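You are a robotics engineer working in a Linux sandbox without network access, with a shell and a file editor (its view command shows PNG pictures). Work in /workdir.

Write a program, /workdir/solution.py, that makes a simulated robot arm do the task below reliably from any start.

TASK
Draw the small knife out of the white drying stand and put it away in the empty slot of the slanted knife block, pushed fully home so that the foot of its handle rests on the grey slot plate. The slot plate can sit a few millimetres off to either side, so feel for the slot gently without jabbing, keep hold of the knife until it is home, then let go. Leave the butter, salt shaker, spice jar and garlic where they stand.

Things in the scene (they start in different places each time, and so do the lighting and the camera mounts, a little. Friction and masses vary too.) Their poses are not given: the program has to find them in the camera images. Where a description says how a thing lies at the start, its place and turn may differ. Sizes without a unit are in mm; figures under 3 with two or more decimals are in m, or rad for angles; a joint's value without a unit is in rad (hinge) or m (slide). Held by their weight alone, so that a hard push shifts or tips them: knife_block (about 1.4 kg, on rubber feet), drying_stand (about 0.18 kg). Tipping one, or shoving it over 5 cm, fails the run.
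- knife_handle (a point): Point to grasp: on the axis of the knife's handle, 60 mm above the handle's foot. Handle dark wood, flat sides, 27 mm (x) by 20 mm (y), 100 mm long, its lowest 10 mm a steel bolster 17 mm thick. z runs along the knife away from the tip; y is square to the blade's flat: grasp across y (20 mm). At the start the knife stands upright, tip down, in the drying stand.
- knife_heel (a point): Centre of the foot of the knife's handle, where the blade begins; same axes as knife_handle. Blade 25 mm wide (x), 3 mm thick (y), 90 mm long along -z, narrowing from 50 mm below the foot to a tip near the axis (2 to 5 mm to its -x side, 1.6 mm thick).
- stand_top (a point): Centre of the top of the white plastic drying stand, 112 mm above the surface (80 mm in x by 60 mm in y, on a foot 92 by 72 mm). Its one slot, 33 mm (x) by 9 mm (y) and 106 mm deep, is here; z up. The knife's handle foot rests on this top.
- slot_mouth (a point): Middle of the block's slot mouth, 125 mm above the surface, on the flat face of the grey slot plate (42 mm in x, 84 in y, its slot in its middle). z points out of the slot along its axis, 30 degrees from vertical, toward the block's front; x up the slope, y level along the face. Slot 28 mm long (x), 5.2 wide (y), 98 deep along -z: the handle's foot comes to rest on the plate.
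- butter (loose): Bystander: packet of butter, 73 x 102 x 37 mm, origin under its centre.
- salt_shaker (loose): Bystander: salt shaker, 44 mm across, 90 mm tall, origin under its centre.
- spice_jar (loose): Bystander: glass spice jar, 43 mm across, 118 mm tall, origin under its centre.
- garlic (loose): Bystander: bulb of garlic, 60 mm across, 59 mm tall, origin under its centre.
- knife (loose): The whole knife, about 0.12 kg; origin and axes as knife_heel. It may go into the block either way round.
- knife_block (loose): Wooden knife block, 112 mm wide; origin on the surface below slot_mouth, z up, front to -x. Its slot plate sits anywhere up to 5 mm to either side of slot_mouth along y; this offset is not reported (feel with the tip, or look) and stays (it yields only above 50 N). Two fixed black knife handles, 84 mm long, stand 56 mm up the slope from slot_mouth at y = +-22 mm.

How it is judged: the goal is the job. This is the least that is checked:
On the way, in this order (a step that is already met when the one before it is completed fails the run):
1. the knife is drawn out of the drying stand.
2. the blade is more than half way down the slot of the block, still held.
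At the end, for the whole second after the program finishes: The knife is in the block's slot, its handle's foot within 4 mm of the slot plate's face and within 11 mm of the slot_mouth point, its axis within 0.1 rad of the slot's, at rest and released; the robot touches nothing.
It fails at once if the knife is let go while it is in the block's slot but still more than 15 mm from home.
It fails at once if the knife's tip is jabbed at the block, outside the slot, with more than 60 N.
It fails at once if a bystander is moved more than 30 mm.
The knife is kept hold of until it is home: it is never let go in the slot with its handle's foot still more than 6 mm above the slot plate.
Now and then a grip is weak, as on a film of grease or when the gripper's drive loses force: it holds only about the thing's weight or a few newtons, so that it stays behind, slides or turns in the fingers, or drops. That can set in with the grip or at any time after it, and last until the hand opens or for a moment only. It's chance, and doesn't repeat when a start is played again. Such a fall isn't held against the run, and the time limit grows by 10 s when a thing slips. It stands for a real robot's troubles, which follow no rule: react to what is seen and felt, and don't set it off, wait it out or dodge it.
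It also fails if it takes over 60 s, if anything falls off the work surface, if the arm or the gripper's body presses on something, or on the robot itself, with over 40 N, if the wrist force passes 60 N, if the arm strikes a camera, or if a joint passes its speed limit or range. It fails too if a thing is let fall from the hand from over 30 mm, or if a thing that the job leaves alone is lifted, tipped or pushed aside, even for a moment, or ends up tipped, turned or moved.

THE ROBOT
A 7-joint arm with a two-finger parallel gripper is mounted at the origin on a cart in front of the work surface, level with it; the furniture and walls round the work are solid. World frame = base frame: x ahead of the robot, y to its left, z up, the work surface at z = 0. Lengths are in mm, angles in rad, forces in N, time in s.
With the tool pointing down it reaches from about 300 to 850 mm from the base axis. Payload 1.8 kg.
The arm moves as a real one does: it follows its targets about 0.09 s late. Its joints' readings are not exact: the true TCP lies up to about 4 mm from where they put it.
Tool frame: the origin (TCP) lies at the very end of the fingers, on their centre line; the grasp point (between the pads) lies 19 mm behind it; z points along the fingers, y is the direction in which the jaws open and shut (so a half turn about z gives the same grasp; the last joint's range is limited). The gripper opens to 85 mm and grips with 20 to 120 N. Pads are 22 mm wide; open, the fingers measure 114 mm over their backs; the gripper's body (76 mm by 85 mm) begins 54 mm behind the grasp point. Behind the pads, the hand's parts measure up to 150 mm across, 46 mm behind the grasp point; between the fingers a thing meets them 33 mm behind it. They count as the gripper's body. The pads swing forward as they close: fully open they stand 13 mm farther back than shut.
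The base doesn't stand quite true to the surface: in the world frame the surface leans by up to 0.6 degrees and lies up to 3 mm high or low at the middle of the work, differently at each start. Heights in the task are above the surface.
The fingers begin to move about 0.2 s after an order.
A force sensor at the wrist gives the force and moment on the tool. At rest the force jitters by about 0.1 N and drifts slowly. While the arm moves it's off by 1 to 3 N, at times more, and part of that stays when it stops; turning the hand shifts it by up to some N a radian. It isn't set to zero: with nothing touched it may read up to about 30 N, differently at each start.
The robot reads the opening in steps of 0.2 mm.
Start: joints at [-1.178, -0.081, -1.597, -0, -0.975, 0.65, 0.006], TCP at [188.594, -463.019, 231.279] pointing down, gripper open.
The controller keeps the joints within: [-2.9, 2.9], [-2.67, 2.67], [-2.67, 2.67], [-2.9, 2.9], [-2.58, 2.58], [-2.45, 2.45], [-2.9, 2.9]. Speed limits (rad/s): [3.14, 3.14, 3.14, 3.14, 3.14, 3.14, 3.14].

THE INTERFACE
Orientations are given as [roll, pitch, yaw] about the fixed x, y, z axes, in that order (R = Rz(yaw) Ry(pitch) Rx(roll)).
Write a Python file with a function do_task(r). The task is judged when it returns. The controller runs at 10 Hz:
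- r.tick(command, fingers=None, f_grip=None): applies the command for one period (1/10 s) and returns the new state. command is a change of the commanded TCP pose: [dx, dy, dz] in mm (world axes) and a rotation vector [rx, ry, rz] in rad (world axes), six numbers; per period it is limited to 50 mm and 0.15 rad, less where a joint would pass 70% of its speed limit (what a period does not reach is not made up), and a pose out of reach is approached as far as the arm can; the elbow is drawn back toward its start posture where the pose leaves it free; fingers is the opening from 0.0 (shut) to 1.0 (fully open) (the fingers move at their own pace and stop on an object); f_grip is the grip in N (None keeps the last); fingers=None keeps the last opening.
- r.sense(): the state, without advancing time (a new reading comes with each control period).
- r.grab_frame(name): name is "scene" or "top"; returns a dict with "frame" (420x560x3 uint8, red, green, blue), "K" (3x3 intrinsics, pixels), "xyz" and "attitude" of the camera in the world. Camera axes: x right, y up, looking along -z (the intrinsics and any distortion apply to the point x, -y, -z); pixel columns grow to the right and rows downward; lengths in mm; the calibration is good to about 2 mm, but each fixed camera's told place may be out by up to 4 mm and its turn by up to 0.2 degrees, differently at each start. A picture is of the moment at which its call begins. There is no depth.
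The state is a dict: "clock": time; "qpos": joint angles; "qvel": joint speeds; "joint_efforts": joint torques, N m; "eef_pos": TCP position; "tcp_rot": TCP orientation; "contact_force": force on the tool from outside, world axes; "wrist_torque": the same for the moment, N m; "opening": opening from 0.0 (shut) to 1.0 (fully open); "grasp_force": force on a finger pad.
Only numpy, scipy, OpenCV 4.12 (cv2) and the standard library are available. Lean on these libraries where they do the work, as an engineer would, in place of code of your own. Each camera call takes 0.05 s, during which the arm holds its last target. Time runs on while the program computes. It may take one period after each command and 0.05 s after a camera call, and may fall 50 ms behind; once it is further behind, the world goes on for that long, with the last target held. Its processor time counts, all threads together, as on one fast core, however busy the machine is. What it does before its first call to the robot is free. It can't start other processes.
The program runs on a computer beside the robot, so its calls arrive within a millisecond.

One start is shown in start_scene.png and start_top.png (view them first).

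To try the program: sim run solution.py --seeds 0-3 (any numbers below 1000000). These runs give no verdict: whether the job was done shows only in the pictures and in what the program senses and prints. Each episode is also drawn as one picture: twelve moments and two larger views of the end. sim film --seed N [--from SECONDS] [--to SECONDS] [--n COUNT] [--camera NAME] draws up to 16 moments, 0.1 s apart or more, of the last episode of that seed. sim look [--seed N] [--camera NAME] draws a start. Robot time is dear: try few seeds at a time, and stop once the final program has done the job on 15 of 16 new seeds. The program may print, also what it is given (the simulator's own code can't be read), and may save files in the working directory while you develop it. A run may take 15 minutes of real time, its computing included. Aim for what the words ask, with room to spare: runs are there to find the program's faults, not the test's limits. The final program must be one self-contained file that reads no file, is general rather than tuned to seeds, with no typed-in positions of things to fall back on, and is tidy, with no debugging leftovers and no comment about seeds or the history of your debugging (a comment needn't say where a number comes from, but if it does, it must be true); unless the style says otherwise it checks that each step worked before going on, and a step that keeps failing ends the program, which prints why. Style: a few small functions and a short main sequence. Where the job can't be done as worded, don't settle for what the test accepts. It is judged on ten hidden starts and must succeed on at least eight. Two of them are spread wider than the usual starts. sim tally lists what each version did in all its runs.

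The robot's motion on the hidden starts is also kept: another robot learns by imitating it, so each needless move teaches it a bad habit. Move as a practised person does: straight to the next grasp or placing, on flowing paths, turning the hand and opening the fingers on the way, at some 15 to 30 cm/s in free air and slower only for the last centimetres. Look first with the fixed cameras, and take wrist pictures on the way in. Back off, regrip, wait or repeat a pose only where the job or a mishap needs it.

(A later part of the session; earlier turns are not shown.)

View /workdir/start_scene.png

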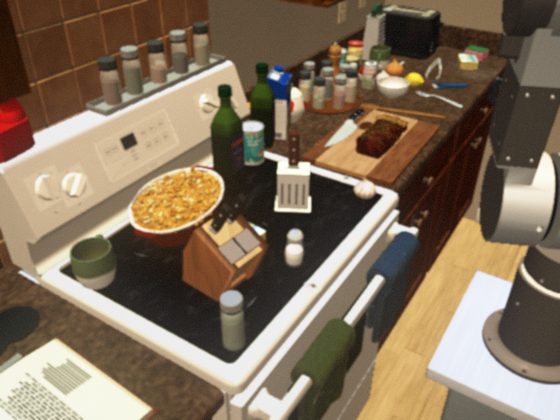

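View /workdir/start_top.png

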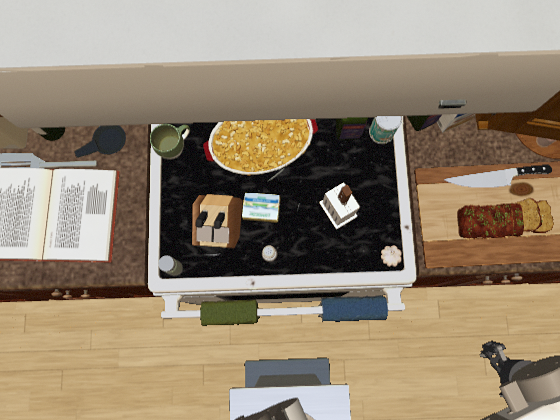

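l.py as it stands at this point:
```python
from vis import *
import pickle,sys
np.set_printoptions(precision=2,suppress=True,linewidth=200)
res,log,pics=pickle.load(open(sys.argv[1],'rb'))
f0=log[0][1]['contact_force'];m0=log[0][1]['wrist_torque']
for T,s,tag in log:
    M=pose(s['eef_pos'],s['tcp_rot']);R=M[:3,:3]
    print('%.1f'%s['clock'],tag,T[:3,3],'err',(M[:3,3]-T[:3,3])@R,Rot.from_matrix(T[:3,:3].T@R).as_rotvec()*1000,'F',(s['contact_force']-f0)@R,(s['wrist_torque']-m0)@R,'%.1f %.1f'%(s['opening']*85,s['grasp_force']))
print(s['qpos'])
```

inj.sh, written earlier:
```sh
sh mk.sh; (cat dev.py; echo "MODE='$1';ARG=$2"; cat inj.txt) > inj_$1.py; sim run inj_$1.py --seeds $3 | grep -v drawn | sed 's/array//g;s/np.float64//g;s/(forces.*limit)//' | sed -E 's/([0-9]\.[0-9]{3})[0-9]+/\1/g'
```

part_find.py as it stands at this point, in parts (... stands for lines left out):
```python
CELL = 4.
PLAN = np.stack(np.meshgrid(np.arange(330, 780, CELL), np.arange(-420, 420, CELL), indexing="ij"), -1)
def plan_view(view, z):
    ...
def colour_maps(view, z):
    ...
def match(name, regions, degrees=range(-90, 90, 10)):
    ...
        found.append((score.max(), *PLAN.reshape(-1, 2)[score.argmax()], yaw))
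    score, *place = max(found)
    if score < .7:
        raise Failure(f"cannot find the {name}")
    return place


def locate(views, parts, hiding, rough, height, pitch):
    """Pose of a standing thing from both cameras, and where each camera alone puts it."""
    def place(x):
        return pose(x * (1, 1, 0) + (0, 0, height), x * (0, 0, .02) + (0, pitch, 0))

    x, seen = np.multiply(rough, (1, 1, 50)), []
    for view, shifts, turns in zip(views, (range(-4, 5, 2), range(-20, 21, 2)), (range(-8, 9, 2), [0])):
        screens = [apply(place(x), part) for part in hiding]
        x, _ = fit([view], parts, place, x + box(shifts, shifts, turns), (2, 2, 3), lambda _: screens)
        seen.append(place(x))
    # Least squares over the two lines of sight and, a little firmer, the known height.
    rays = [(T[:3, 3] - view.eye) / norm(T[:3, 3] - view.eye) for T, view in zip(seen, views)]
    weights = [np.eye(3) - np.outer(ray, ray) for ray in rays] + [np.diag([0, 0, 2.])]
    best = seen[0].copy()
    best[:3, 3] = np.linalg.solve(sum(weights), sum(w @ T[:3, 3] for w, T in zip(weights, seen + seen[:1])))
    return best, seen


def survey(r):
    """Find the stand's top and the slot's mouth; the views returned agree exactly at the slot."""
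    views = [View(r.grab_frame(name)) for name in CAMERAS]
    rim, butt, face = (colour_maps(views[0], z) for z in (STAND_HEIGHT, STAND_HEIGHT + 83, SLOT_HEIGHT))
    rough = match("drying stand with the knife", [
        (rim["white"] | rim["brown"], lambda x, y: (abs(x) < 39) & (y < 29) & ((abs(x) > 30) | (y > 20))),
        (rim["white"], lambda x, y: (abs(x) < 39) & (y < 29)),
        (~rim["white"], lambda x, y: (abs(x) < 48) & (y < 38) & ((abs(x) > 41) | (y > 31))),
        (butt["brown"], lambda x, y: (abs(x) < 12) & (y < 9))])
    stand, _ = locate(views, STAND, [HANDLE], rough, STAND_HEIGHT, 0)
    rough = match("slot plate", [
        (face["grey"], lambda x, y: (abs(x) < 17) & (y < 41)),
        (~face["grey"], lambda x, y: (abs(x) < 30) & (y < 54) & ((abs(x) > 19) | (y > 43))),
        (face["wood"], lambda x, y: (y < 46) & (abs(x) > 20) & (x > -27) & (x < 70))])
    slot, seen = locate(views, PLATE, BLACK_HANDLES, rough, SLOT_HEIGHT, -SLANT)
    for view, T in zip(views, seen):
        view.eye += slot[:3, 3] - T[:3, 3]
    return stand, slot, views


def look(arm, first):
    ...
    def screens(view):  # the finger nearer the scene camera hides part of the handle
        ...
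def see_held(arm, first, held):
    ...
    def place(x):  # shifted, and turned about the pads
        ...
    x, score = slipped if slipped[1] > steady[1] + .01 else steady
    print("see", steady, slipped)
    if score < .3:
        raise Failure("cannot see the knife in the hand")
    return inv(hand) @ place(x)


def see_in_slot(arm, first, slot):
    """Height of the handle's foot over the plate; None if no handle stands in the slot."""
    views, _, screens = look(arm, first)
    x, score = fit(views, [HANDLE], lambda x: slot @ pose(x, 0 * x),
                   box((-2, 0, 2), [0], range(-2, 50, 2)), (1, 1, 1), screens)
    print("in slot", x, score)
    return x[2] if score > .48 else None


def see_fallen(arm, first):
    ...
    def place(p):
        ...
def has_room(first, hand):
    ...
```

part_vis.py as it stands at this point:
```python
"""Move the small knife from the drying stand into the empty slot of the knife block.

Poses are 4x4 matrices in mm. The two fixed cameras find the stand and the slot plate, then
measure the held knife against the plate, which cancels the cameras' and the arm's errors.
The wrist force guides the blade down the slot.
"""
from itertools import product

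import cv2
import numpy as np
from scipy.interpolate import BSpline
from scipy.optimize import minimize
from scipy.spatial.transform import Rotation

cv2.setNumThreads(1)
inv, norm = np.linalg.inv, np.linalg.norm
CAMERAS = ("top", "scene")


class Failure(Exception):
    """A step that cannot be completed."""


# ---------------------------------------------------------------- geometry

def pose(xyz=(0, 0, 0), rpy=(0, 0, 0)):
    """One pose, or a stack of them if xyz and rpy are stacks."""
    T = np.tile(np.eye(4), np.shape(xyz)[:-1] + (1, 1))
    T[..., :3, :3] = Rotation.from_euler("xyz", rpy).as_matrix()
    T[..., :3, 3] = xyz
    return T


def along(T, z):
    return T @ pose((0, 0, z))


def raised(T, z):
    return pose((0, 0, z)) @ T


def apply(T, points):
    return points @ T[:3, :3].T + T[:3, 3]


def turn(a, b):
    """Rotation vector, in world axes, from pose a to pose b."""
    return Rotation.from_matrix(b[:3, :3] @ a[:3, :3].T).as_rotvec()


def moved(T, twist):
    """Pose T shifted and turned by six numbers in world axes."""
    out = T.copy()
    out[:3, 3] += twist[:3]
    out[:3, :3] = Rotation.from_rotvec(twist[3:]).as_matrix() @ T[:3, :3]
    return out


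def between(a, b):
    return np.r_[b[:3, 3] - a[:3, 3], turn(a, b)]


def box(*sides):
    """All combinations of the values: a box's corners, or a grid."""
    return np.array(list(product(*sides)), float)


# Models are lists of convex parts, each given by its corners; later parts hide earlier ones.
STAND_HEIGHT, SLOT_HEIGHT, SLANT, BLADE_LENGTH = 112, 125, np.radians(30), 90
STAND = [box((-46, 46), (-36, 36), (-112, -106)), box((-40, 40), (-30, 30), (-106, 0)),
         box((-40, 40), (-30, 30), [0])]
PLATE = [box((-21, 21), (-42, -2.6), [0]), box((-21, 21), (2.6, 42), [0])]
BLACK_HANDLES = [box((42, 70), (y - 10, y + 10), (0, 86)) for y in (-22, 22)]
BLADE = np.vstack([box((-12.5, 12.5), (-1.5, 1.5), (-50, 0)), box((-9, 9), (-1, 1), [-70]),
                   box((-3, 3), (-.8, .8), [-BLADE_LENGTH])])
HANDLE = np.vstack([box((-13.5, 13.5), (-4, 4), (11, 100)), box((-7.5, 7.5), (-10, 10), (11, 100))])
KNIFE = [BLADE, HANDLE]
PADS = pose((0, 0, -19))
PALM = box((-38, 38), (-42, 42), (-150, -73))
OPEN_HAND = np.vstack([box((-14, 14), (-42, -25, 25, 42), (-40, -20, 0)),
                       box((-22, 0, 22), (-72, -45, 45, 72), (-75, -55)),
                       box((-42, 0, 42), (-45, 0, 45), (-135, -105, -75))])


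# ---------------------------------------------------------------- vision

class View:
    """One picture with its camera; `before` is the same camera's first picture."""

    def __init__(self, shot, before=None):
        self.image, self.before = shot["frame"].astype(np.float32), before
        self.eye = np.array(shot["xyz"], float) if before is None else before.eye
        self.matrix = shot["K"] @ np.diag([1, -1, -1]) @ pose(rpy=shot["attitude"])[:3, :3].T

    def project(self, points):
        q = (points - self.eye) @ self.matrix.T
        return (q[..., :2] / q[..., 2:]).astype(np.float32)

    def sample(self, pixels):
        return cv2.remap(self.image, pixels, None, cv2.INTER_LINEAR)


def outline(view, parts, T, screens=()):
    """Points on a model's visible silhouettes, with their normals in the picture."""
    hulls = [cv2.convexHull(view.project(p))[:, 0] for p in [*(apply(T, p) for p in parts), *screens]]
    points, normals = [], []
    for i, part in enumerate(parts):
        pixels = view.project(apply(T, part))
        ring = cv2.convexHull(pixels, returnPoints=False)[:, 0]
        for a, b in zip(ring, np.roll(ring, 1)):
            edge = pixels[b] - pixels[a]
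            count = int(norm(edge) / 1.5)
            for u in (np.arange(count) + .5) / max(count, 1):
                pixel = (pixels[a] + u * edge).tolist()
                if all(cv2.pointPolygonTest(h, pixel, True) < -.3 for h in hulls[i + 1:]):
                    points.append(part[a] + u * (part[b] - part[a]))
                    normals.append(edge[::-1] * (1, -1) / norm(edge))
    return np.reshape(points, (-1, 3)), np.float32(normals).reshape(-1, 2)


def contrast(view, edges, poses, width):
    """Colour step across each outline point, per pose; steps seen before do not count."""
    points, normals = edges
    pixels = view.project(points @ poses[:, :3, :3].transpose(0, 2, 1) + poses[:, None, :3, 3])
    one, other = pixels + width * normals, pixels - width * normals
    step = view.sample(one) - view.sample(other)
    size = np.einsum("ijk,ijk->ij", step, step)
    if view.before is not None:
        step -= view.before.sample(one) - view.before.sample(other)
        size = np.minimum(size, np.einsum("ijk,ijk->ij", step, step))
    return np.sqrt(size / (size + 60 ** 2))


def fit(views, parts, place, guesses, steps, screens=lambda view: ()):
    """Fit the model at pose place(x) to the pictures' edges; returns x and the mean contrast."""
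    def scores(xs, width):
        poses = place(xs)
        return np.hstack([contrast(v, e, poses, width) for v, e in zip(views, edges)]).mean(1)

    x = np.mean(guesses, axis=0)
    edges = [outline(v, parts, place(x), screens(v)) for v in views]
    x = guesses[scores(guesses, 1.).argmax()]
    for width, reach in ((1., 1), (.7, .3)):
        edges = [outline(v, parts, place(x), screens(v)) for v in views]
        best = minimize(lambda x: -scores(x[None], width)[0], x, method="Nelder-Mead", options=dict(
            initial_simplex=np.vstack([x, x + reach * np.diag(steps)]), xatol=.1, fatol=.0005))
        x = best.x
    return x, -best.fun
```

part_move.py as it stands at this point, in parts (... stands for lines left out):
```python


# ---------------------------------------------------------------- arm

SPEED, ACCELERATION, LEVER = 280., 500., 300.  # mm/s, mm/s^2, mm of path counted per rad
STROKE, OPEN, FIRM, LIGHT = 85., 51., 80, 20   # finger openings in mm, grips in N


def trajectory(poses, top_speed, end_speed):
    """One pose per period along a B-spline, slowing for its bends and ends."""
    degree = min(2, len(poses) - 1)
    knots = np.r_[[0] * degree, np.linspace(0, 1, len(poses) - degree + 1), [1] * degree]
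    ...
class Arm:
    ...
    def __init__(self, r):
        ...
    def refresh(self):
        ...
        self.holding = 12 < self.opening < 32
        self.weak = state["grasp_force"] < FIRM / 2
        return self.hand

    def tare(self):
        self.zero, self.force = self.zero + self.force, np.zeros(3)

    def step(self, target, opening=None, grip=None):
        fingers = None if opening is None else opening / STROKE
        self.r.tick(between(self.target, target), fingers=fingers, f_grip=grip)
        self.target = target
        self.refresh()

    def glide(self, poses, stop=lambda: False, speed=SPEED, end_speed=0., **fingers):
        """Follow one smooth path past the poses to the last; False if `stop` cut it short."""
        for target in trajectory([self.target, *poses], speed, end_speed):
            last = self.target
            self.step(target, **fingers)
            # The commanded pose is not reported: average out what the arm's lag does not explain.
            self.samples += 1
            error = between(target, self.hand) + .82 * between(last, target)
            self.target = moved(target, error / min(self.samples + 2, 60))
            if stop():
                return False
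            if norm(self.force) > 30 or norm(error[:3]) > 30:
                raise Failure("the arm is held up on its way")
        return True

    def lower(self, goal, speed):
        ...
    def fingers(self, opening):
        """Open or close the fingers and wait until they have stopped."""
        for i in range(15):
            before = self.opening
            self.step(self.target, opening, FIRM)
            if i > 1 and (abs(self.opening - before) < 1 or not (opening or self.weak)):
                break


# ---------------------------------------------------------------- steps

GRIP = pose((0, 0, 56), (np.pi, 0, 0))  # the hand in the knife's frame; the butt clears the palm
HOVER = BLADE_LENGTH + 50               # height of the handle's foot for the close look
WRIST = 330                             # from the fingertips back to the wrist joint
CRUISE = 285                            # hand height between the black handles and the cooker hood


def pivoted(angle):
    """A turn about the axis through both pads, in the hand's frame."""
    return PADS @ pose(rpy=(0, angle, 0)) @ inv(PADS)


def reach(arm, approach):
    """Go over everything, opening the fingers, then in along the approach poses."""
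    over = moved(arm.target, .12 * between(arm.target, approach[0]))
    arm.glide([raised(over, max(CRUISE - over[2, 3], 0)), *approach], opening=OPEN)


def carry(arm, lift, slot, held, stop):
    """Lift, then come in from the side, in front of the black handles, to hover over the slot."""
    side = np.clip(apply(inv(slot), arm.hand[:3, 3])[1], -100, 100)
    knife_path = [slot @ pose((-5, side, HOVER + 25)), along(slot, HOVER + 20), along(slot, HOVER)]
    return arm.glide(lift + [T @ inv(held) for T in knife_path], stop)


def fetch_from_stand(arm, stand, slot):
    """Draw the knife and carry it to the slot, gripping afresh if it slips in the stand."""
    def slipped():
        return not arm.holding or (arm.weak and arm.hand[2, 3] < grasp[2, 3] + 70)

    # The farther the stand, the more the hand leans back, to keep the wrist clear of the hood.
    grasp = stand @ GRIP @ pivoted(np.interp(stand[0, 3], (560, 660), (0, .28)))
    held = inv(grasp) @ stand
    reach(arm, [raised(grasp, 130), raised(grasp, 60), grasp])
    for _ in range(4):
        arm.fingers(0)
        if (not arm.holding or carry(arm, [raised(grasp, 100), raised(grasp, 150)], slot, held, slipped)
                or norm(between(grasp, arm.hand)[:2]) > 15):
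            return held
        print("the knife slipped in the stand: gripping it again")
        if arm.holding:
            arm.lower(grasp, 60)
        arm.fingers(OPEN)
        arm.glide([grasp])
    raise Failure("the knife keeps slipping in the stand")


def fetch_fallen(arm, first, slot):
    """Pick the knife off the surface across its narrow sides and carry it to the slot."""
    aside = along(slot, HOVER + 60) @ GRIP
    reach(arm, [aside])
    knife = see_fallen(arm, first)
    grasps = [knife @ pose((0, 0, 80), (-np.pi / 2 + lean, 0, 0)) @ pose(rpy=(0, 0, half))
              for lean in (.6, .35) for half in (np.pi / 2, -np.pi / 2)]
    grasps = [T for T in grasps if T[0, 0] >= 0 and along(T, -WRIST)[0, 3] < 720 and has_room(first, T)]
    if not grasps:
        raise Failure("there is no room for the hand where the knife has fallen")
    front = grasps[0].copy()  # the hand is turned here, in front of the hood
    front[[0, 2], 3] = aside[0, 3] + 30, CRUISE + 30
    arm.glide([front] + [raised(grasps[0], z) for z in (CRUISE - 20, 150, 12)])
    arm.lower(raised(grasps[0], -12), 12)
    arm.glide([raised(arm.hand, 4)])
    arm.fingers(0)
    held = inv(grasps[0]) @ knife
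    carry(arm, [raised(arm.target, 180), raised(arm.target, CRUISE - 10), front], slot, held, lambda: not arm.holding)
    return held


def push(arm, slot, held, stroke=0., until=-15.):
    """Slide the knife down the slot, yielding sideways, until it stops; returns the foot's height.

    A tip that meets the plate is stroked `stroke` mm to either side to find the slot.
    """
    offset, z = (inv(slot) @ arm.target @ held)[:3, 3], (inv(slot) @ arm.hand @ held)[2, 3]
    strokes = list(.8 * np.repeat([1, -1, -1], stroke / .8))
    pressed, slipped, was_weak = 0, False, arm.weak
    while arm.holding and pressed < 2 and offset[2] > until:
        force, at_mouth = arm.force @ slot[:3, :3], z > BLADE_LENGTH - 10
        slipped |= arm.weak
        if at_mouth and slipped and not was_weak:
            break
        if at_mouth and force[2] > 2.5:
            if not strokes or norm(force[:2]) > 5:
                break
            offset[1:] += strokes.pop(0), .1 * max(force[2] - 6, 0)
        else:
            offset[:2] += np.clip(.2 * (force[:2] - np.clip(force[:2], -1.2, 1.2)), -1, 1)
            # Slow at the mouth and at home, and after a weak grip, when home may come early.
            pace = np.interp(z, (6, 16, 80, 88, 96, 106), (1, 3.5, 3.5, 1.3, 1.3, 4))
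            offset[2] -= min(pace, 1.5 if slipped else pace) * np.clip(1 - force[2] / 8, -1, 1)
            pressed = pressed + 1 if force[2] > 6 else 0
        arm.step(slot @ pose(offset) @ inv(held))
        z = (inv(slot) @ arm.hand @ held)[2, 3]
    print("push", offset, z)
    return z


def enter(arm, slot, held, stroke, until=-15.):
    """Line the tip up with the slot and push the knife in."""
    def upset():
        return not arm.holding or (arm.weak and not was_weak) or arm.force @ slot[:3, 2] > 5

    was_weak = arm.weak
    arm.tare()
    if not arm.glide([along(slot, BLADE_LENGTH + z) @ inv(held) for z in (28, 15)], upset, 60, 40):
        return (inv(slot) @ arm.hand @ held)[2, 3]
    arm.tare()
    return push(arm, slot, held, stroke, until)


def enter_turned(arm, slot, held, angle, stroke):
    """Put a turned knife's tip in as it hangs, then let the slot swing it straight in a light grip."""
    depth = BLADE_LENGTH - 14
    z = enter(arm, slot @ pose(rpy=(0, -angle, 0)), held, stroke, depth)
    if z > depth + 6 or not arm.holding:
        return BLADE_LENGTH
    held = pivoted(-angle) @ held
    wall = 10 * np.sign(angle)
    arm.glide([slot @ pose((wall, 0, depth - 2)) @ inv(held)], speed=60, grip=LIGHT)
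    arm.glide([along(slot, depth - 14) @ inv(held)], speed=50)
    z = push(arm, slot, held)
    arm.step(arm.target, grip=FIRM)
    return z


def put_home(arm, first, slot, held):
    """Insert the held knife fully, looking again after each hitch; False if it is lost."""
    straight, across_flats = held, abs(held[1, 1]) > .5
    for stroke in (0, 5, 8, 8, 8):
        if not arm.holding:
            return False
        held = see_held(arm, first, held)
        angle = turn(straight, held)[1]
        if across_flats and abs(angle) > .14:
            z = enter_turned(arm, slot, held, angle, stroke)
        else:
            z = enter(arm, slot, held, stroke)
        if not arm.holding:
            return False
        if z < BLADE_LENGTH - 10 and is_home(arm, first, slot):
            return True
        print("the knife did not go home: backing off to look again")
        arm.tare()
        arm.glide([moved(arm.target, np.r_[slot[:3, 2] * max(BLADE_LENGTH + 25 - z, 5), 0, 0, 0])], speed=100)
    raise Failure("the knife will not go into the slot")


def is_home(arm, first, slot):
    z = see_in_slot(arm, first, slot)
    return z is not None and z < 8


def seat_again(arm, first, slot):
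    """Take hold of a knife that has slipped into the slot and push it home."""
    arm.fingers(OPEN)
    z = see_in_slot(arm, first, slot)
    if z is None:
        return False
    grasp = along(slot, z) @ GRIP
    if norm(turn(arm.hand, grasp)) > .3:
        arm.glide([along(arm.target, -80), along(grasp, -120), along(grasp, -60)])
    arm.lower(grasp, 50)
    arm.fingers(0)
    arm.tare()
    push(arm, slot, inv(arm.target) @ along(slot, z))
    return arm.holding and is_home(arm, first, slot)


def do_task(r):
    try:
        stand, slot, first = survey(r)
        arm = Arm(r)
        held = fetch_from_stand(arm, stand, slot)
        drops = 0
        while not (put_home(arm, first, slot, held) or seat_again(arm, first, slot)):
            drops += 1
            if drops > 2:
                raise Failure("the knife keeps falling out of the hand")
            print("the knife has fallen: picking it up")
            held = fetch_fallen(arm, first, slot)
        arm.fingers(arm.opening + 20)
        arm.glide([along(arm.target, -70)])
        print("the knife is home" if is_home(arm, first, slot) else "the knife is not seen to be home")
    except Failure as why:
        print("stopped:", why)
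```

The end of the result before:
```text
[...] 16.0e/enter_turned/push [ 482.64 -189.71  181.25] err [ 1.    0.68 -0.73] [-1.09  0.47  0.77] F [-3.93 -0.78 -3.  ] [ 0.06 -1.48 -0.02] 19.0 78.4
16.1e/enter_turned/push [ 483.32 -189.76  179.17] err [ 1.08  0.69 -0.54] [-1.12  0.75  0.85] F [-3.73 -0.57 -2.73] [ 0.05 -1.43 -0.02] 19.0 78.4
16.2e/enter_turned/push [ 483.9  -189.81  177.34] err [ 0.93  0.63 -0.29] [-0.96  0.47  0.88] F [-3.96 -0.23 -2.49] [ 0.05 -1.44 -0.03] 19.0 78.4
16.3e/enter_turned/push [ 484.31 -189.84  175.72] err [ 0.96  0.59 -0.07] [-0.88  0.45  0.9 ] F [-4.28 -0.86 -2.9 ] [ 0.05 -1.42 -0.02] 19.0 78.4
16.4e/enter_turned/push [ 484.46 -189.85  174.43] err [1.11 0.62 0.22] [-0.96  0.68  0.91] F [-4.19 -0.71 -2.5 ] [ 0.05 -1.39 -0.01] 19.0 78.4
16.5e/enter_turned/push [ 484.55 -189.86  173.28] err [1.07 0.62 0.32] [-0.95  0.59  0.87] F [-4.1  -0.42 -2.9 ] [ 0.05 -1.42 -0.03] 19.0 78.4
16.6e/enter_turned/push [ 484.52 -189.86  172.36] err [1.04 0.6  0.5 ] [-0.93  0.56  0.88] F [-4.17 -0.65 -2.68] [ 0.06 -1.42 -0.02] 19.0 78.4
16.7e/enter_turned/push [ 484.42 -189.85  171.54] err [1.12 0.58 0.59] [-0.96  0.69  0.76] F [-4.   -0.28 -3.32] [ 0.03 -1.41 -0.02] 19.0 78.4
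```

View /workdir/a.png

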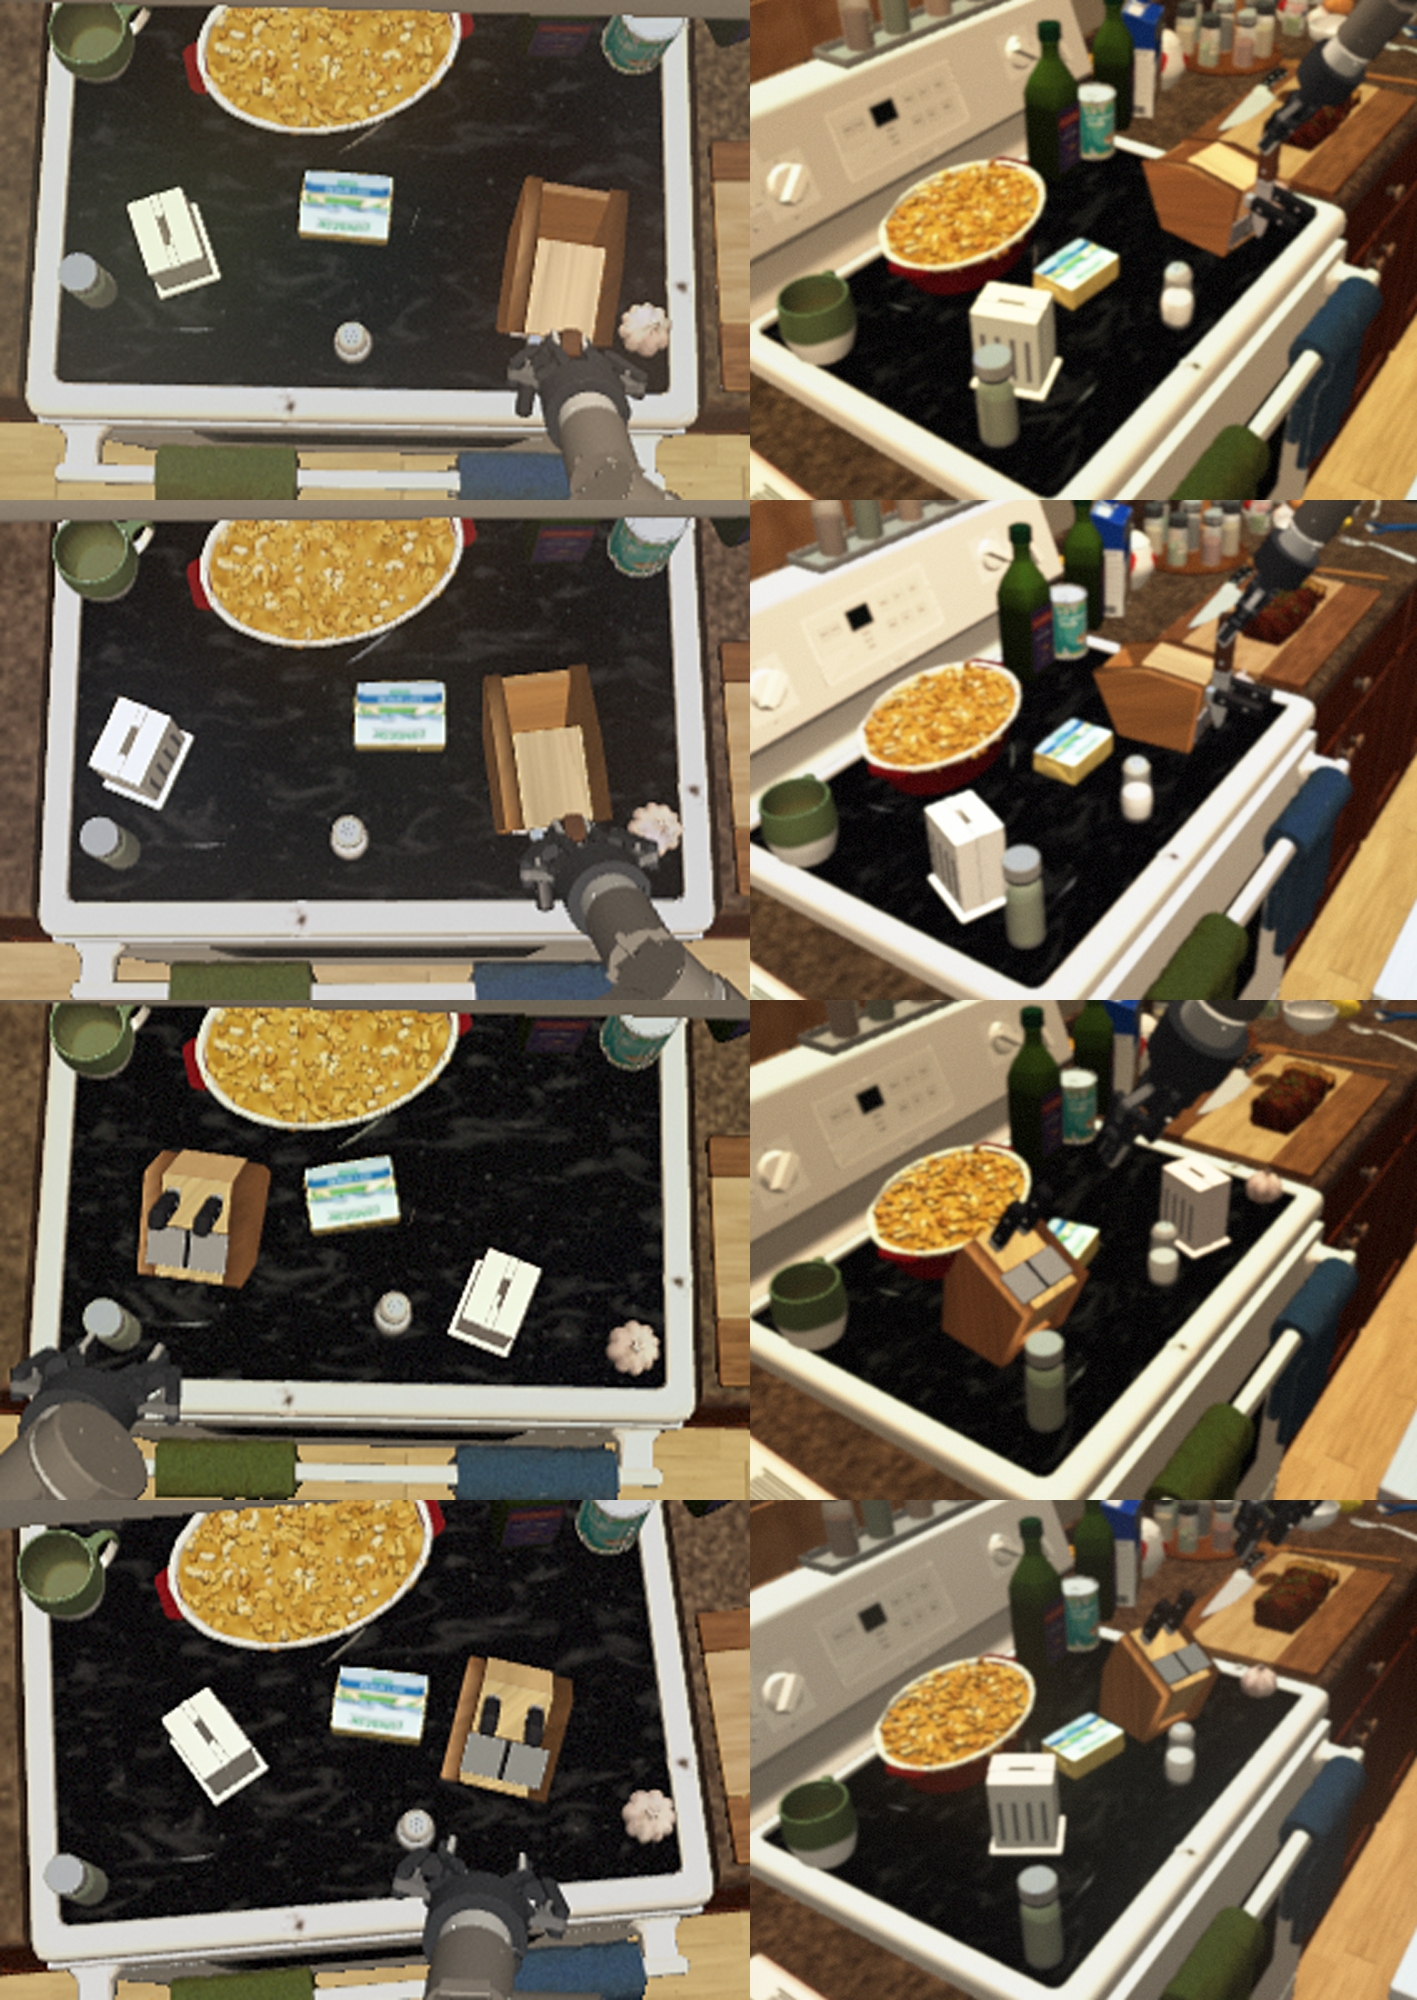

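```bash
cd /workdir; python3 l.py runs/24_* | grep -n carry | tail -4;python3 l.py runs/25_* | grep -n carry | tail -4; sim film --seed 27 --from 5.7 --to 7.3 --n 12; sim film --seed 28 --from 7.2 --to 8.8 --n 12; sim tally
```

```text
54:5.7 fetch_from_stand/carry/glide [483.36  12.11 315.59] err [11.05 15.53 -2.86] [ -1.93 -34.02  18.12] F [-0.88 -0.89  0.99] [ 0.02 -0.24  0.02] 19.0 77.9
55:5.8 fetch_from_stand/carry/glide [475.91  34.69 315.22] err [11.08 16.18 -3.01] [ -1.27 -31.43  18.57] F [ 0.03  0.64 -0.54] [ 0.02 -0.2   0.02] 22.3 0.0
56:5.9 fetch_from_stand/carry/glide [469.02  57.8  314.85] err [10.32 17.08 -2.88] [ -0.88 -30.45  18.92] F [ 0.55 -0.42 -0.66] [ 0.01 -0.22  0.03] 22.3 0.0
57:6.0 fetch_from_stand/carry/glide [462.91  81.59 314.46] err [ 9.39 18.1  -2.77] [ -0.32 -29.12  18.98] F [-0.36  0.45 -0.95] [ 0.01 -0.25  0.03] 9.0 0.0
68:7.1 fetch_from_stand/carry/glide [563.69  89.24 316.19] err [13.06 -7.55 -1.45] [ 23.56 -22.33 -44.27] F [-0.51 -0.14  0.44] [ 0.11 -0.07 -0.13] 19.0 77.8
69:7.2 fetch_from_stand/carry/glide [553.46  76.55 315.99] err [13.73 -7.96 -1.93] [ 23.89 -19.64 -42.76] F [ 0.36 -0.54 -1.36] [ 0.16 -0.02 -0.1 ] 22.3 0.0
70:7.3 fetch_from_stand/carry/glide [543.2   63.47 315.76] err [13.24 -8.88 -1.87] [ 24.06 -19.43 -41.53] F [-0.4  -0.82 -1.22] [ 0.17 -0.1  -0.07] 22.3 0.0
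71:7.4 fetch_from_stand/carry/glide [532.92  49.85 315.53] err [ 12.54 -10.01  -1.68] [ 24.24 -19.4  -40.26] F [ 0.14 -0.58 -0.23] [ 0.18 -0.16 -0.06] 9.0 0.0
picture: /workdir/pics/part_2_27.png
picture: /workdir/pics/part_3_28.png
version 1, grab.py: 20 runs, on seeds 0-19; peak wrist force 1 N, highest fall 0 mm, largest shift of a thing to be left alone 2 mm
version 2, e1.py: 2 runs, on seeds 2-3; peak wrist force 11 N, highest fall 0 mm, largest shift of a thing to be left alone 3 mm
version 3, dev.py: 4 runs, on seeds 0-3; peak wrist force 26 N, highest fall 0 mm, largest shift of a thing to be left alone 3 mm
version 4, dev.py: 12 runs, on seeds 4-15; peak wrist force 20 N, highest fall 700 mm, largest shift of a thing to be left alone 3 mm
version 5, inj_turn.py: 1 runs, on seeds 20; peak wrist force 3 N, highest fall 0 mm, largest shift of a thing to be left alone 2 mm
version 6, inj_slid.py: 1 runs, on seeds 21; peak wrist force 10 N, highest fall 0 mm, largest shift of a thing to be left alone 1 mm
version 7, inj_stay.py: 1 runs, on seeds 22; peak wrist force 17 N, highest fall 0 mm, largest shift of a thing to be left alone 2 mm
version 8, inj_inslot.py: 1 runs, on seeds 23; peak wrist force 62 N, highest fall 11 mm, largest shift of a thing to be left alone 2 mm
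version 9, inj_miss.py: 1 runs, on seeds 24; peak wrist force 14 N, highest fall 0 mm, largest shift of a thing to be left alone 2 mm
version 10, inj_turn.py: 2 runs, on seeds 25-26; peak wrist force 35 N, highest fall 2 mm, largest shift of a thing to be left alone 3 mm
version 11, inj_inslot.py: 1 runs, on seeds 23; peak wrist force 9 N, highest fall 9 mm, largest shift of a thing to be left alone 2 mm
version 12, inj_drop.py: 2 runs, on seeds 27-28; peak wrist force 4 N, highest fall 811 mm, largest shift of a thing to be left alone 2 mm
The program as it stands hasn't run.
```

View /workdir/pics/part_2_27.png

View /workdir/pics/part_3_28.png

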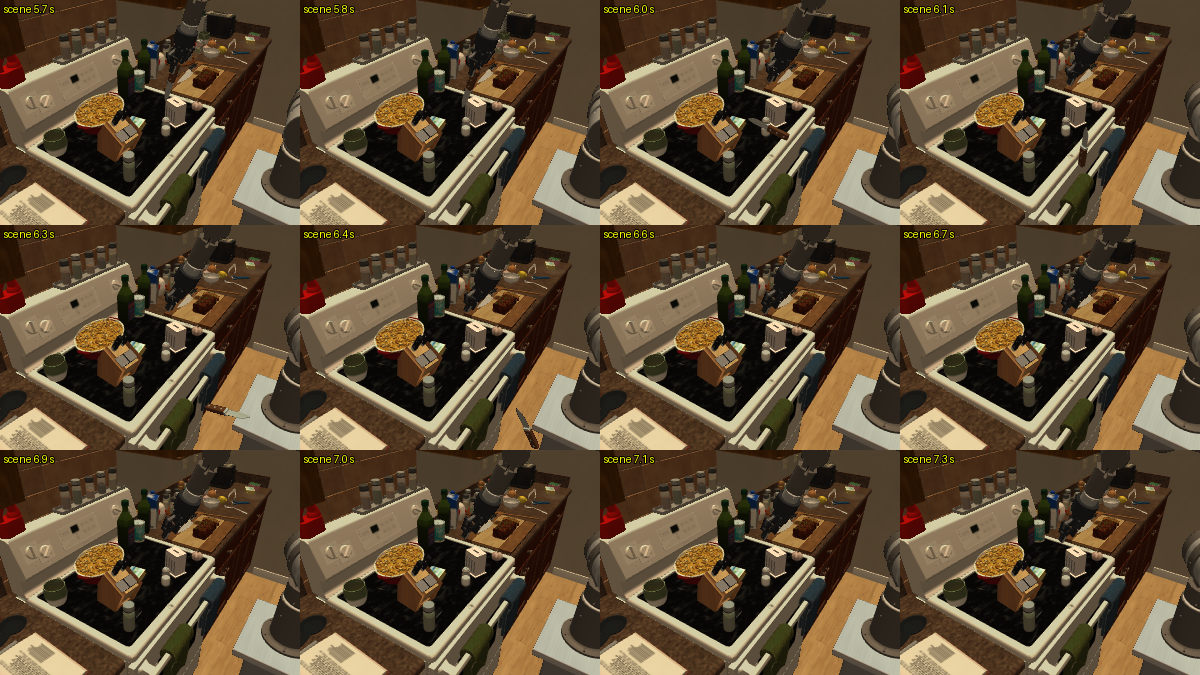

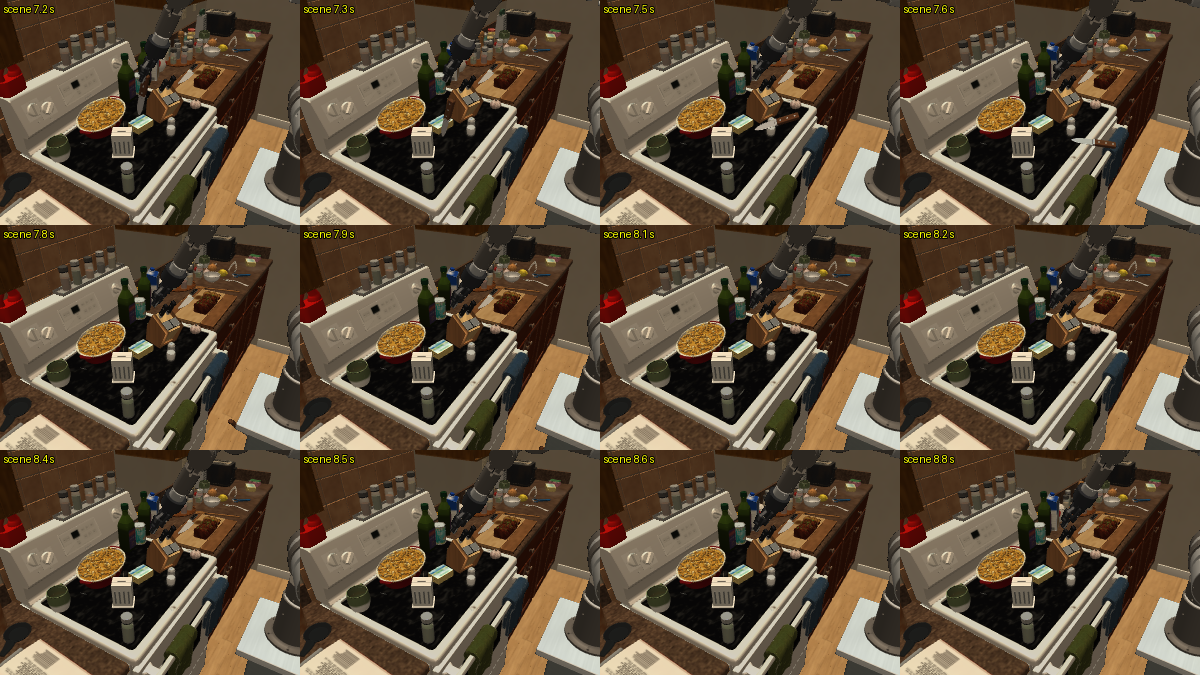

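```bash
cd /workdir; python3 - <<'E'
s=open('part_find.py').read()
def rep(a,b):
    global s
    assert a in s,a
    s=s.replace(a,b)
rep('''    """Pose of a standing thing from both cameras, and where each camera alone puts it."""''','''    """Refine a standing thing's rough place and yaw in both pictures."""''')
rep("def locate(views, parts,","def locate(shots, parts,")
rep("    x, seen = np.multiply(rough, (1, 1, 50)), []\n","    views, x, seen = [View(shot) for shot in shots], np.multiply(rough, (1, 1, 50)), []\n")
rep("    return best, seen\n","    for view, T in zip(views, seen):\n        view.eye += best[:3, 3] - T[:3, 3]\n    return Slot(best, views)\n")
rep('''    """Find the stand's top and the slot's mouth; the views returned agree exactly at the slot."""
    views = [View(r.grab_frame(name)) for name in CAMERAS]
    rim, butt, face = (colour_maps(views[0], z) for z in (STAND_HEIGHT, STAND_HEIGHT + 83, SLOT_HEIGHT))
''','''    """Find the slots of the stand and of the block."""
    shots = [r.grab_frame(name) for name in CAMERAS]
    rim, butt, face = (colour_maps(View(shots[0]), z) for z in (STAND_HEIGHT, STAND_HEIGHT + 83, SLOT_HEIGHT))
''')
rep("stand, _ = locate(views,","stand = locate(shots,")
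rep('''    slot, seen = locate(views, PLATE, BLACK_HANDLES, rough, SLOT_HEIGHT, -SLANT)
    for view, T in zip(views, seen):
        view.eye += slot[:3, 3] - T[:3, 3]
    return stand, slot, views
''','''    return stand, locate(shots, PLATE, BLACK_HANDLES, rough, SLOT_HEIGHT, -SLANT)
''')
rep("def see_in_slot(arm, first, slot):","def see_in_slot(arm, slot):")
rep("    views, _, screens = look(arm, first)\n    x, score = fit(views, [HANDLE], lambda x: slot @ pose","    views, _, screens = look(arm, slot.views)\n    x, score = fit(views, [HANDLE], lambda x: slot.mouth @ pose")
rep("CELL = 4.\n","# A slot's mouth (z out of it), and the first pictures, their cameras shifted to agree on it.\nSlot = namedtuple(\"Slot\", \"mouth views\")\nCELL = 4.\n")
open('part_find.py','w').write(s)
s=open('part_vis.py').read()
rep("from itertools","from collections import namedtuple\nfrom itertools")
open('part_vis.py','w').write(s)
s=open('part_move.py').read()
s=s[:s.index("GRIP = pose((0, 0, 56)")]
rep("STROKE, OPEN, FIRM, LIGHT = 85., 51., 80, 20   # finger openings in mm, grips in N","FULL_OPENING, OPEN, GRIP_FORCE = 85., 51., 80  # mm, mm, N")
s=s.replace("STROKE","FULL_OPENING").replace("FIRM / 2","GRIP_FORCE / 2")
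rep("def step(self, target, opening=None, grip=None)","def step(self, target, opening=None)")
rep("f_grip=grip","f_grip=GRIP_FORCE")
rep("end_speed=0., **fingers)","end_speed=0., opening=None)")
rep("self.step(target, **fingers)","self.step(target, opening)")
rep("self.step(self.target, opening, FIRM)","self.step(self.target, opening)")
s+='''GRIP = pose((0, 0, 56), (np.pi, 0, 0))  # the hand in the knife's frame; the butt clears the palm
HOVER = BLADE_LENGTH + 50               # height of the handle's foot for the close look
WRIST = 330                             # from the fingertips back to the wrist joint
CRUISE = 285                            # hand height between the black handles and the cooker hood


def reach(arm, approach):
    """Go over everything, opening the fingers, then in along the approach poses."""
    over = moved(arm.target, .12 * between(arm.target, approach[0]))
    arm.glide([raised(over, max(CRUISE - over[2, 3], 0)), *approach], opening=OPEN)


def beside(block, point):
    """The knife's pose at the block's side toward the point, in front of the black handles."""
    return block.mouth @ pose((-5, np.clip(apply(inv(block.mouth), point)[1], -90, 90), HOVER + 25))


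def carry(arm, lift, block, held, stop):
    """Lift and bring the knife over the block's slot, tip down for as long as may be."""
    side = beside(block, lift[-1][:3, 3])
    upright = along(side, -BLADE_LENGTH) @ pose(rpy=(0, SLANT, 0)) @ pose((0, 0, BLADE_LENGTH - 10))
    upright[:2, 3] += .3 * between(upright, lift[-1])[:2]
    path = [upright, side, along(block.mouth, HOVER + 20), along(block.mouth, HOVER)]
    return arm.glide(lift + [T @ inv(held) for T in path], stop)


def fetch_from_stand(arm, stand, block):
    """Draw the knife and carry it to the block, gripping afresh if it slips in the stand."""
    def slipped():
        return not arm.holding or (arm.weak and arm.hand[2, 3] < grasp[2, 3] + 70)

    def over_stand():
        return norm(between(grasp, arm.hand)[:2]) < 25

    # The farther the stand, the more the hand leans back, to keep the wrist clear of the hood.
    lean = np.interp(stand.mouth[0, 3], (560, 660), (0, .26))
    grasp = stand.mouth @ GRIP @ PADS @ pose(rpy=(0, lean, 0)) @ inv(PADS)
    held = inv(grasp) @ stand.mouth
    if not over_stand():
        reach(arm, [raised(grasp, 130), raised(grasp, 60), grasp])
    for _ in range(4):
        if norm(between(arm.target, grasp)) > 1:
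            arm.glide([grasp])
        arm.fingers(0)
        lift = [raised(grasp, 100), raised(grasp, 150)]
        if not arm.holding or carry(arm, lift, block, held, slipped) or not over_stand():
            return held
        print("the knife slipped in the stand: gripping it again")
        if arm.holding:
            arm.lower(grasp, 40)
        arm.fingers(OPEN)
    raise Failure("the knife keeps slipping in the stand")


def fetch_fallen(arm, block):
    """Pick the knife off the hob across its narrow sides and carry it to the block."""
    aside = along(block.mouth, HOVER + 60) @ GRIP
    reach(arm, [aside])
    knife = see_fallen(arm, block.views)
    grasps = [knife @ pose((0, 0, 80), (-np.pi / 2 + lean, 0, 0)) @ pose(rpy=(0, 0, half))
              for lean in (.6, .35) for half in (np.pi / 2, -np.pi / 2)]
    grasp = next((T for T in grasps
                  if T[0, 0] >= 0 and along(T, -WRIST)[0, 3] < 720 and has_room(block.views, T)), None)
    if grasp is None:
        raise Failure("there is no room for the hand where the knife has fallen")
    front = grasp.copy()  # the hand is turned here, in front of the hood
    front[[0, 2], 3] = aside[0, 3] + 30, CRUISE + 30
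    arm.glide([front] + [raised(grasp, z) for z in (CRUISE - 20, 150, 12)])
    arm.lower(raised(grasp, -12), 12)
    arm.glide([raised(arm.hand, 4)])
    arm.fingers(0)
    held = inv(grasp) @ knife
    carry(arm, [raised(arm.target, 180), raised(arm.target, CRUISE - 10), front], block, held,
          lambda: not arm.holding)
    return held


def foot_height(arm, mouth, held):
    return (inv(mouth) @ arm.hand @ held)[2, 3]


def push(arm, mouth, held, sweep=0.):
    """Slide the knife down a slot, yielding sideways, until something stops it.

    A tip that lands beside the slot is stroked up to `sweep` mm to either side to find it.
    """
    arm.tare()
    offset = (inv(mouth) @ arm.target @ held)[:3, 3]
    strokes = list(np.repeat([.8, -.8, -.8], round(sweep / .8)))
    pressed, slipped, was_weak = 0, False, arm.weak
    while arm.holding and pressed < 2 and offset[2] > -15:
        force, z = arm.force @ mouth[:3, :3], foot_height(arm, mouth, held)
        slipped |= arm.weak
        if z > BLADE_LENGTH - 10 and slipped and not was_weak:
            return
        if z > BLADE_LENGTH - 10 and force[2] > 2.5:
            if not strokes or norm(force[:2]) > 5:
                return
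            offset[1:] += strokes.pop(0), .1 * max(force[2] - 6, 0)
        else:
            if z < BLADE_LENGTH:
                offset[:2] += np.clip(.25 * (force[:2] - np.clip(force[:2], -1, 1)), -1, 1)
            # Slow at the mouth and at home, and after a weak grip, when home may come early.
            pace = np.interp(z, (6, 16, 80, 88, 96, 106), (1, 3.5, 3.5, 1.3, 1.3, 4))
            offset[2] -= min(pace, 1.5 if slipped else pace) * np.clip(1 - force[2] / 8, -1, 1)
            pressed = pressed + 1 if force[2] > 6 else 0
        arm.step(mouth @ pose(offset) @ inv(held))
    print("push", offset, foot_height(arm, mouth, held))


def insert(arm, mouth, held, sweep):
    """Line the tip up with a slot and push the knife in; True if the blade went in."""
    def upset():
        return not arm.holding or (arm.weak and not was_weak) or arm.force @ mouth[:3, 2] > 5

    was_weak = arm.weak
    arm.tare()
    if arm.glide([along(mouth, BLADE_LENGTH + z) @ inv(held) for z in (28, 15)], upset, 60, 40):
        push(arm, mouth, held, sweep)
    return arm.holding and foot_height(arm, mouth, held) < BLADE_LENGTH - 10


def back_off(arm, mouth, held):
    """Draw the knife back until its tip is well clear, for another look."""
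    if arm.holding:
        print("the knife is not home: backing off to look again")
        way = max(BLADE_LENGTH + 25 - foot_height(arm, mouth, held), 2)
        arm.tare()
        arm.glide([pose(way * mouth[:3, 2]) @ arm.target], lambda: not arm.holding, 100)


def is_askew(held):
    """True if the knife has turned in the fingers by more than the hand's lean can make up."""
    return abs(held[1, 1]) > .5 and not -.4 < turn(inv(GRIP), held)[1] < .2


def put_back(arm, stand, block, held):
    """Stand the knife in the drying stand again and let go; False if it is lost on the way."""
    print("the knife has turned in the fingers: standing it up to grip it again")
    shift = between(along(block.mouth, HOVER), beside(block, stand.mouth[:3, 3]))
    over = [along(stand.mouth, z) @ inv(held) for z in (HOVER + 25, HOVER)]
    arm.glide([moved(arm.target, shift), *over], lambda: not arm.holding)
    for sweep in (0, 5, 8):
        if arm.holding:
            held = see_held(arm, stand.views, held)
            if not insert(arm, stand.mouth, held, sweep):
                back_off(arm, stand.mouth, held)
                continue
        arm.fingers(OPEN)
        return norm(between(stand.mouth, arm.hand @ held)[:2]) < 15
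    raise Failure("the knife will not go back into the stand")


def is_home(arm, block):
    z = see_in_slot(arm, block)
    return z is not None and z < 8


def seat_again(arm, block):
    """Take hold of a knife that has slipped into the block and push it home."""
    arm.fingers(OPEN)
    z = see_in_slot(arm, block)
    if z is None:
        return False
    print("the knife slipped into the slot: pushing it home")
    grasp = along(block.mouth, z) @ GRIP
    if norm(turn(arm.hand, grasp)) > .5:
        arm.glide([along(arm.target, -80), along(grasp, -120), along(grasp, -60)])
    arm.lower(grasp, 40)
    arm.fingers(0)
    push(arm, block.mouth, inv(arm.target) @ along(block.mouth, z))
    return arm.holding and is_home(arm, block)


def put_away(arm, stand, block):
    """Get the knife from the stand home into the block, mending each mishap on the way."""
    held = fetch_from_stand(arm, stand, block)
    for sweep in (0, 5, 5, 8, 8, 8):
        if not arm.holding:
            if seat_again(arm, block):
                return
            held = fetch_fallen(arm, block)
            continue
        held = see_held(arm, block.views, held)
        if is_askew(held):
            if put_back(arm, stand, block, held):
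                held = fetch_from_stand(arm, stand, block)
        elif insert(arm, block.mouth, held, sweep) and is_home(arm, block):
            return
        else:
            back_off(arm, block.mouth, held)
    raise Failure("the knife will not go home")


def do_task(r):
    try:
        stand, block = survey(r)
        arm = Arm(r)
        put_away(arm, stand, block)
        arm.fingers(arm.opening + 20)
        arm.glide([along(arm.target, -70)])
        print("the knife is home" if is_home(arm, block) else "the released knife is not seen to be home")
    except Failure as why:
        print("stopped:", why)
'''
open('part_move.py','w').write(s)
open('inj.txt','w').write('''
_survey=survey; _see=see_held; _st={'n':0,'t':None}
def survey(r):
    stand,block=_survey(r); _st['slot']=block.mouth; print('stand',stand.mouth[:3,3],'block',block.mouth[:3,3])
    if MODE=='slid': stand=stand._replace(mouth=along(stand.mouth,ARG))
    return stand,block
def see_held(a,f,h):
    h=_see(a,f,h)
    return h@pose((0,ARG,0)) if MODE=='miss' else h
def _hook(s,names,k):
    st=s.r.sense(); k=dict(k); go=False
    if MODE=='stay': go='carry' in names
    if MODE=='drop' and 'carry' in names: _st['n']+=1; go=_st['n']>=ARG
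    if MODE=='inslot': go='push' in names and apply(inv(_st['slot']),st['eef_pos'])[2]<56+ARG
    if go and _st['t'] is None: _st['t']=0
    N=5 if MODE=='inslot' else 3
    if _st['t'] is not None and _st['t']<N:
        k['fingers']=(0 if _st['t']==N-1 else .262) if k.get('fingers') in (None,0) else k['fingers']; _st['t']+=1
    return k
if MODE=='turn':
    _ffs=fetch_from_stand
    def fetch_from_stand(arm,stand,block):
        global fetch_from_stand
        fetch_from_stand=_ffs
        g=stand.mouth@GRIP@PADS@pose(rpy=(0,ARG,0))@inv(PADS)
        reach(arm,[raised(g,130),raised(g,60),g]); arm.fingers(0)
        carry(arm,[raised(g,100),raised(g,150)],block,inv(GRIP),lambda:False)
        return inv(GRIP)
''')
E
sh inj.sh turn 0.5 25-26;  sh inj.sh turn 0.36 29; sh inj.sh inslot 60 30; sh inj.sh drop 15 27-28
```

```text
seed 25: stopped at 11.44 s: the program stopped with an error, or used up its computing time (11.44 s, 0.34 s of it while the program computed)
  peaks : {'wrist_N': 2.94, 'joint_speed': 0.37}
  printed:
    Traceback (most recent call last):
      File "/workdir/inj_turn.py", line 602, in do_task
        try: _task(w)
             ~~~~~^^^
      File "/workdir/inj_turn.py", line 578, in do_task
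        put_away(arm, stand, block)
        ~~~~~~~~^^^^^^^^^^^^^^^^^^^
      File "/workdir/inj_turn.py", line 565, in put_away
        if put_back(arm, stand, block, held):
           ~~~~~~~~^^^^^^^^^^^^^^^^^^^^^^^^^
      File "/workdir/inj_turn.py", line 524, in put_back
        held = see_held(arm, stand.views, held)
      File "/workdir/inj_turn.py", line 614, in see_held
        h=_see(a,f,h)
      File "/workdir/inj_turn.py", line 252, in see_held
        steady = fit(views, KNIFE, place, near, (2, 2, 2, 0), screens)
      File "/workdir/inj_turn.py", line 143, in fit
        x = guesses[scores(guesses, 1.).argmax()]
                    ~~~~~~^^^^^^^^^^^^^
      File "/workdir/inj_turn.py", line 139, in scores
        return np.hstack([contrast(v, e, poses, width) for v, e in zip(views, edges)]).mean(1)
                          ~~~~~~~~^^^^^^^^^^^^^^^^^^^^
      File "/workdir/inj_turn.py", line 127, in contrast
        step = view.sample(one) - view.sample(other)
               ~~~~~~~~~~~^^^^^
      File "/workdir/inj_turn.py", line 101, in sample
        return cv2.remap(self.image, pixels, None, cv2.INTER_LINEAR)
               ~~~~~~~~~^^^^^^^^^^^^^^^^^^^^^^^^^^^^^^^^^^^^^^^^^^^^
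    cv2.error: OpenCV(4.12.0) /io/opencv/modules/imgproc/src/imgwarp.cpp:1703: error: (-215:Assertion failed) !_map1.empty() in function 'remap'
    
    stand [600.07 223.31 111.71] block [ 525.93 -192.76  124.55]
    see (([-28.12,  17.93,  -0.5 ,   0.  ]), (0.181)) (([  0.72,  -1.21,  -0.71, -51.04]), (0.501))
    the knife has turned in the fingers: standing it up to grip it again
    runs/26_334_1431.pkl
seed 26: ran (30.92 s, 0.52 s of it while the program computed)
  peaks : {'wrist_N': 14.57, 'joint_speed': 0.48}
  printed:
    stand [604.65 270.52 111.28] block [ 544.92 -171.43  124.18]
    see (([  0.17,  24.26, -30.1 ,   0.  ]), (0.275)) (([  2.93,  -6.67,   4.61, -49.72]), (0.550))
    the knife has turned in the fingers: standing it up to grip it again
    see (([-11.32,   2.49,   3.92,   0.  ]), (0.640)) (([-2.94,  2.86, -2.29, -3.97]), (0.657))
    push [-0.05 -0.17 -4.17] -2.351
    see (([  6.46, -11.12,   3.23,   0.  ]), (0.534)) (([  8.08, -11.15,   3.18,  -2.01]), (0.560))
    push [-0.44  1.52  5.44] 3.512
    in slot [-0.27 -0.7   0.43] 0.832
    in slot [-4.82  0.05  0.69] 0.724
    the knife is home
    runs/27_323_1426.pkl
2 run
seed 29: ran (18.82 s, 0.42 s of it while the program computed)
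  peaks : {'wrist_N': 12.9, 'joint_speed': 0.41}
  printed:
    stand [533.9   67.15 113.4 ] block [ 523.21 -154.21  126.6 ]
    see (([-26.42,   6.04,  -1.92,   0.  ]), (0.226)) (([  0.46,  -0.59,   0.44, -37.23]), (0.485))
    the knife is not home: backing off to look again
    see (([-0.01, -3.31, -0.79,  0.  ]), (0.558)) (([-0.66, -3.09, -2.43,  1.48]), (0.570))
    push [-0.68  0.06  4.64] 3.492
    in slot [ 1.64 -0.97  2.83] 0.806
    in slot [-4.84  1.29  1.82] 0.706
    the knife is home
    runs/28_338_1423.pkl
1 run
seed 30: ran (14.62 s, 0.33 s of it while the program computed)
  peaks : {'wrist_N': 11.37, 'joint_speed': 0.46}
  printed:
    stand [603.38 146.8  111.69] block [ 531.19 -166.41  124.86]
    see (([ 1.33, -2.78, -2.7 ,  0.  ]), (0.543)) (([ 1.68, -2.67, -2.59, -0.54]), (0.545))
    push [ 0.22  0.28 45.59] 44.188
    in slot [-4.22 -0.8   0.8 ] 0.768
    in slot [-6.16  0.27 -0.63] 0.722
    the knife is home
    runs/29_297_1427.pkl
1 run
seed 27: ran (11.42 s, 0.62 s of it while the program computed)
  peaks : {'wrist_N': 4.63, 'joint_speed': 0.3}
  printed:
    stand [ 537.95 -136.52  111.93] block [573.42 194.44 125.16]
    the knife slipped in the stand: gripping it again
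    in slot [ 0.99  1.38 39.99] 0.098
    fallen [502.94  98.2   24.84 177.54  -6.45] 0.418
    stopped: there is no room for the hand where the knife has fallen
    runs/31_316_1444.pkl
seed 28: ran (11.35 s, 0.65 s of it while the program computed)
  peaks : {'wrist_N': 3.56, 'joint_speed': 0.28}
  printed:
    stand [626.71 168.78 111.28] block [ 564.12 -132.44  123.69]
    in slot [-0.99  1.18 47.69] 0.069
    fallen [589.28  23.05   4.84 492.59   9.01] 0.363
    stopped: there is no room for the hand where the knife has fallen
    runs/30_305_1412.pkl
2 run
```

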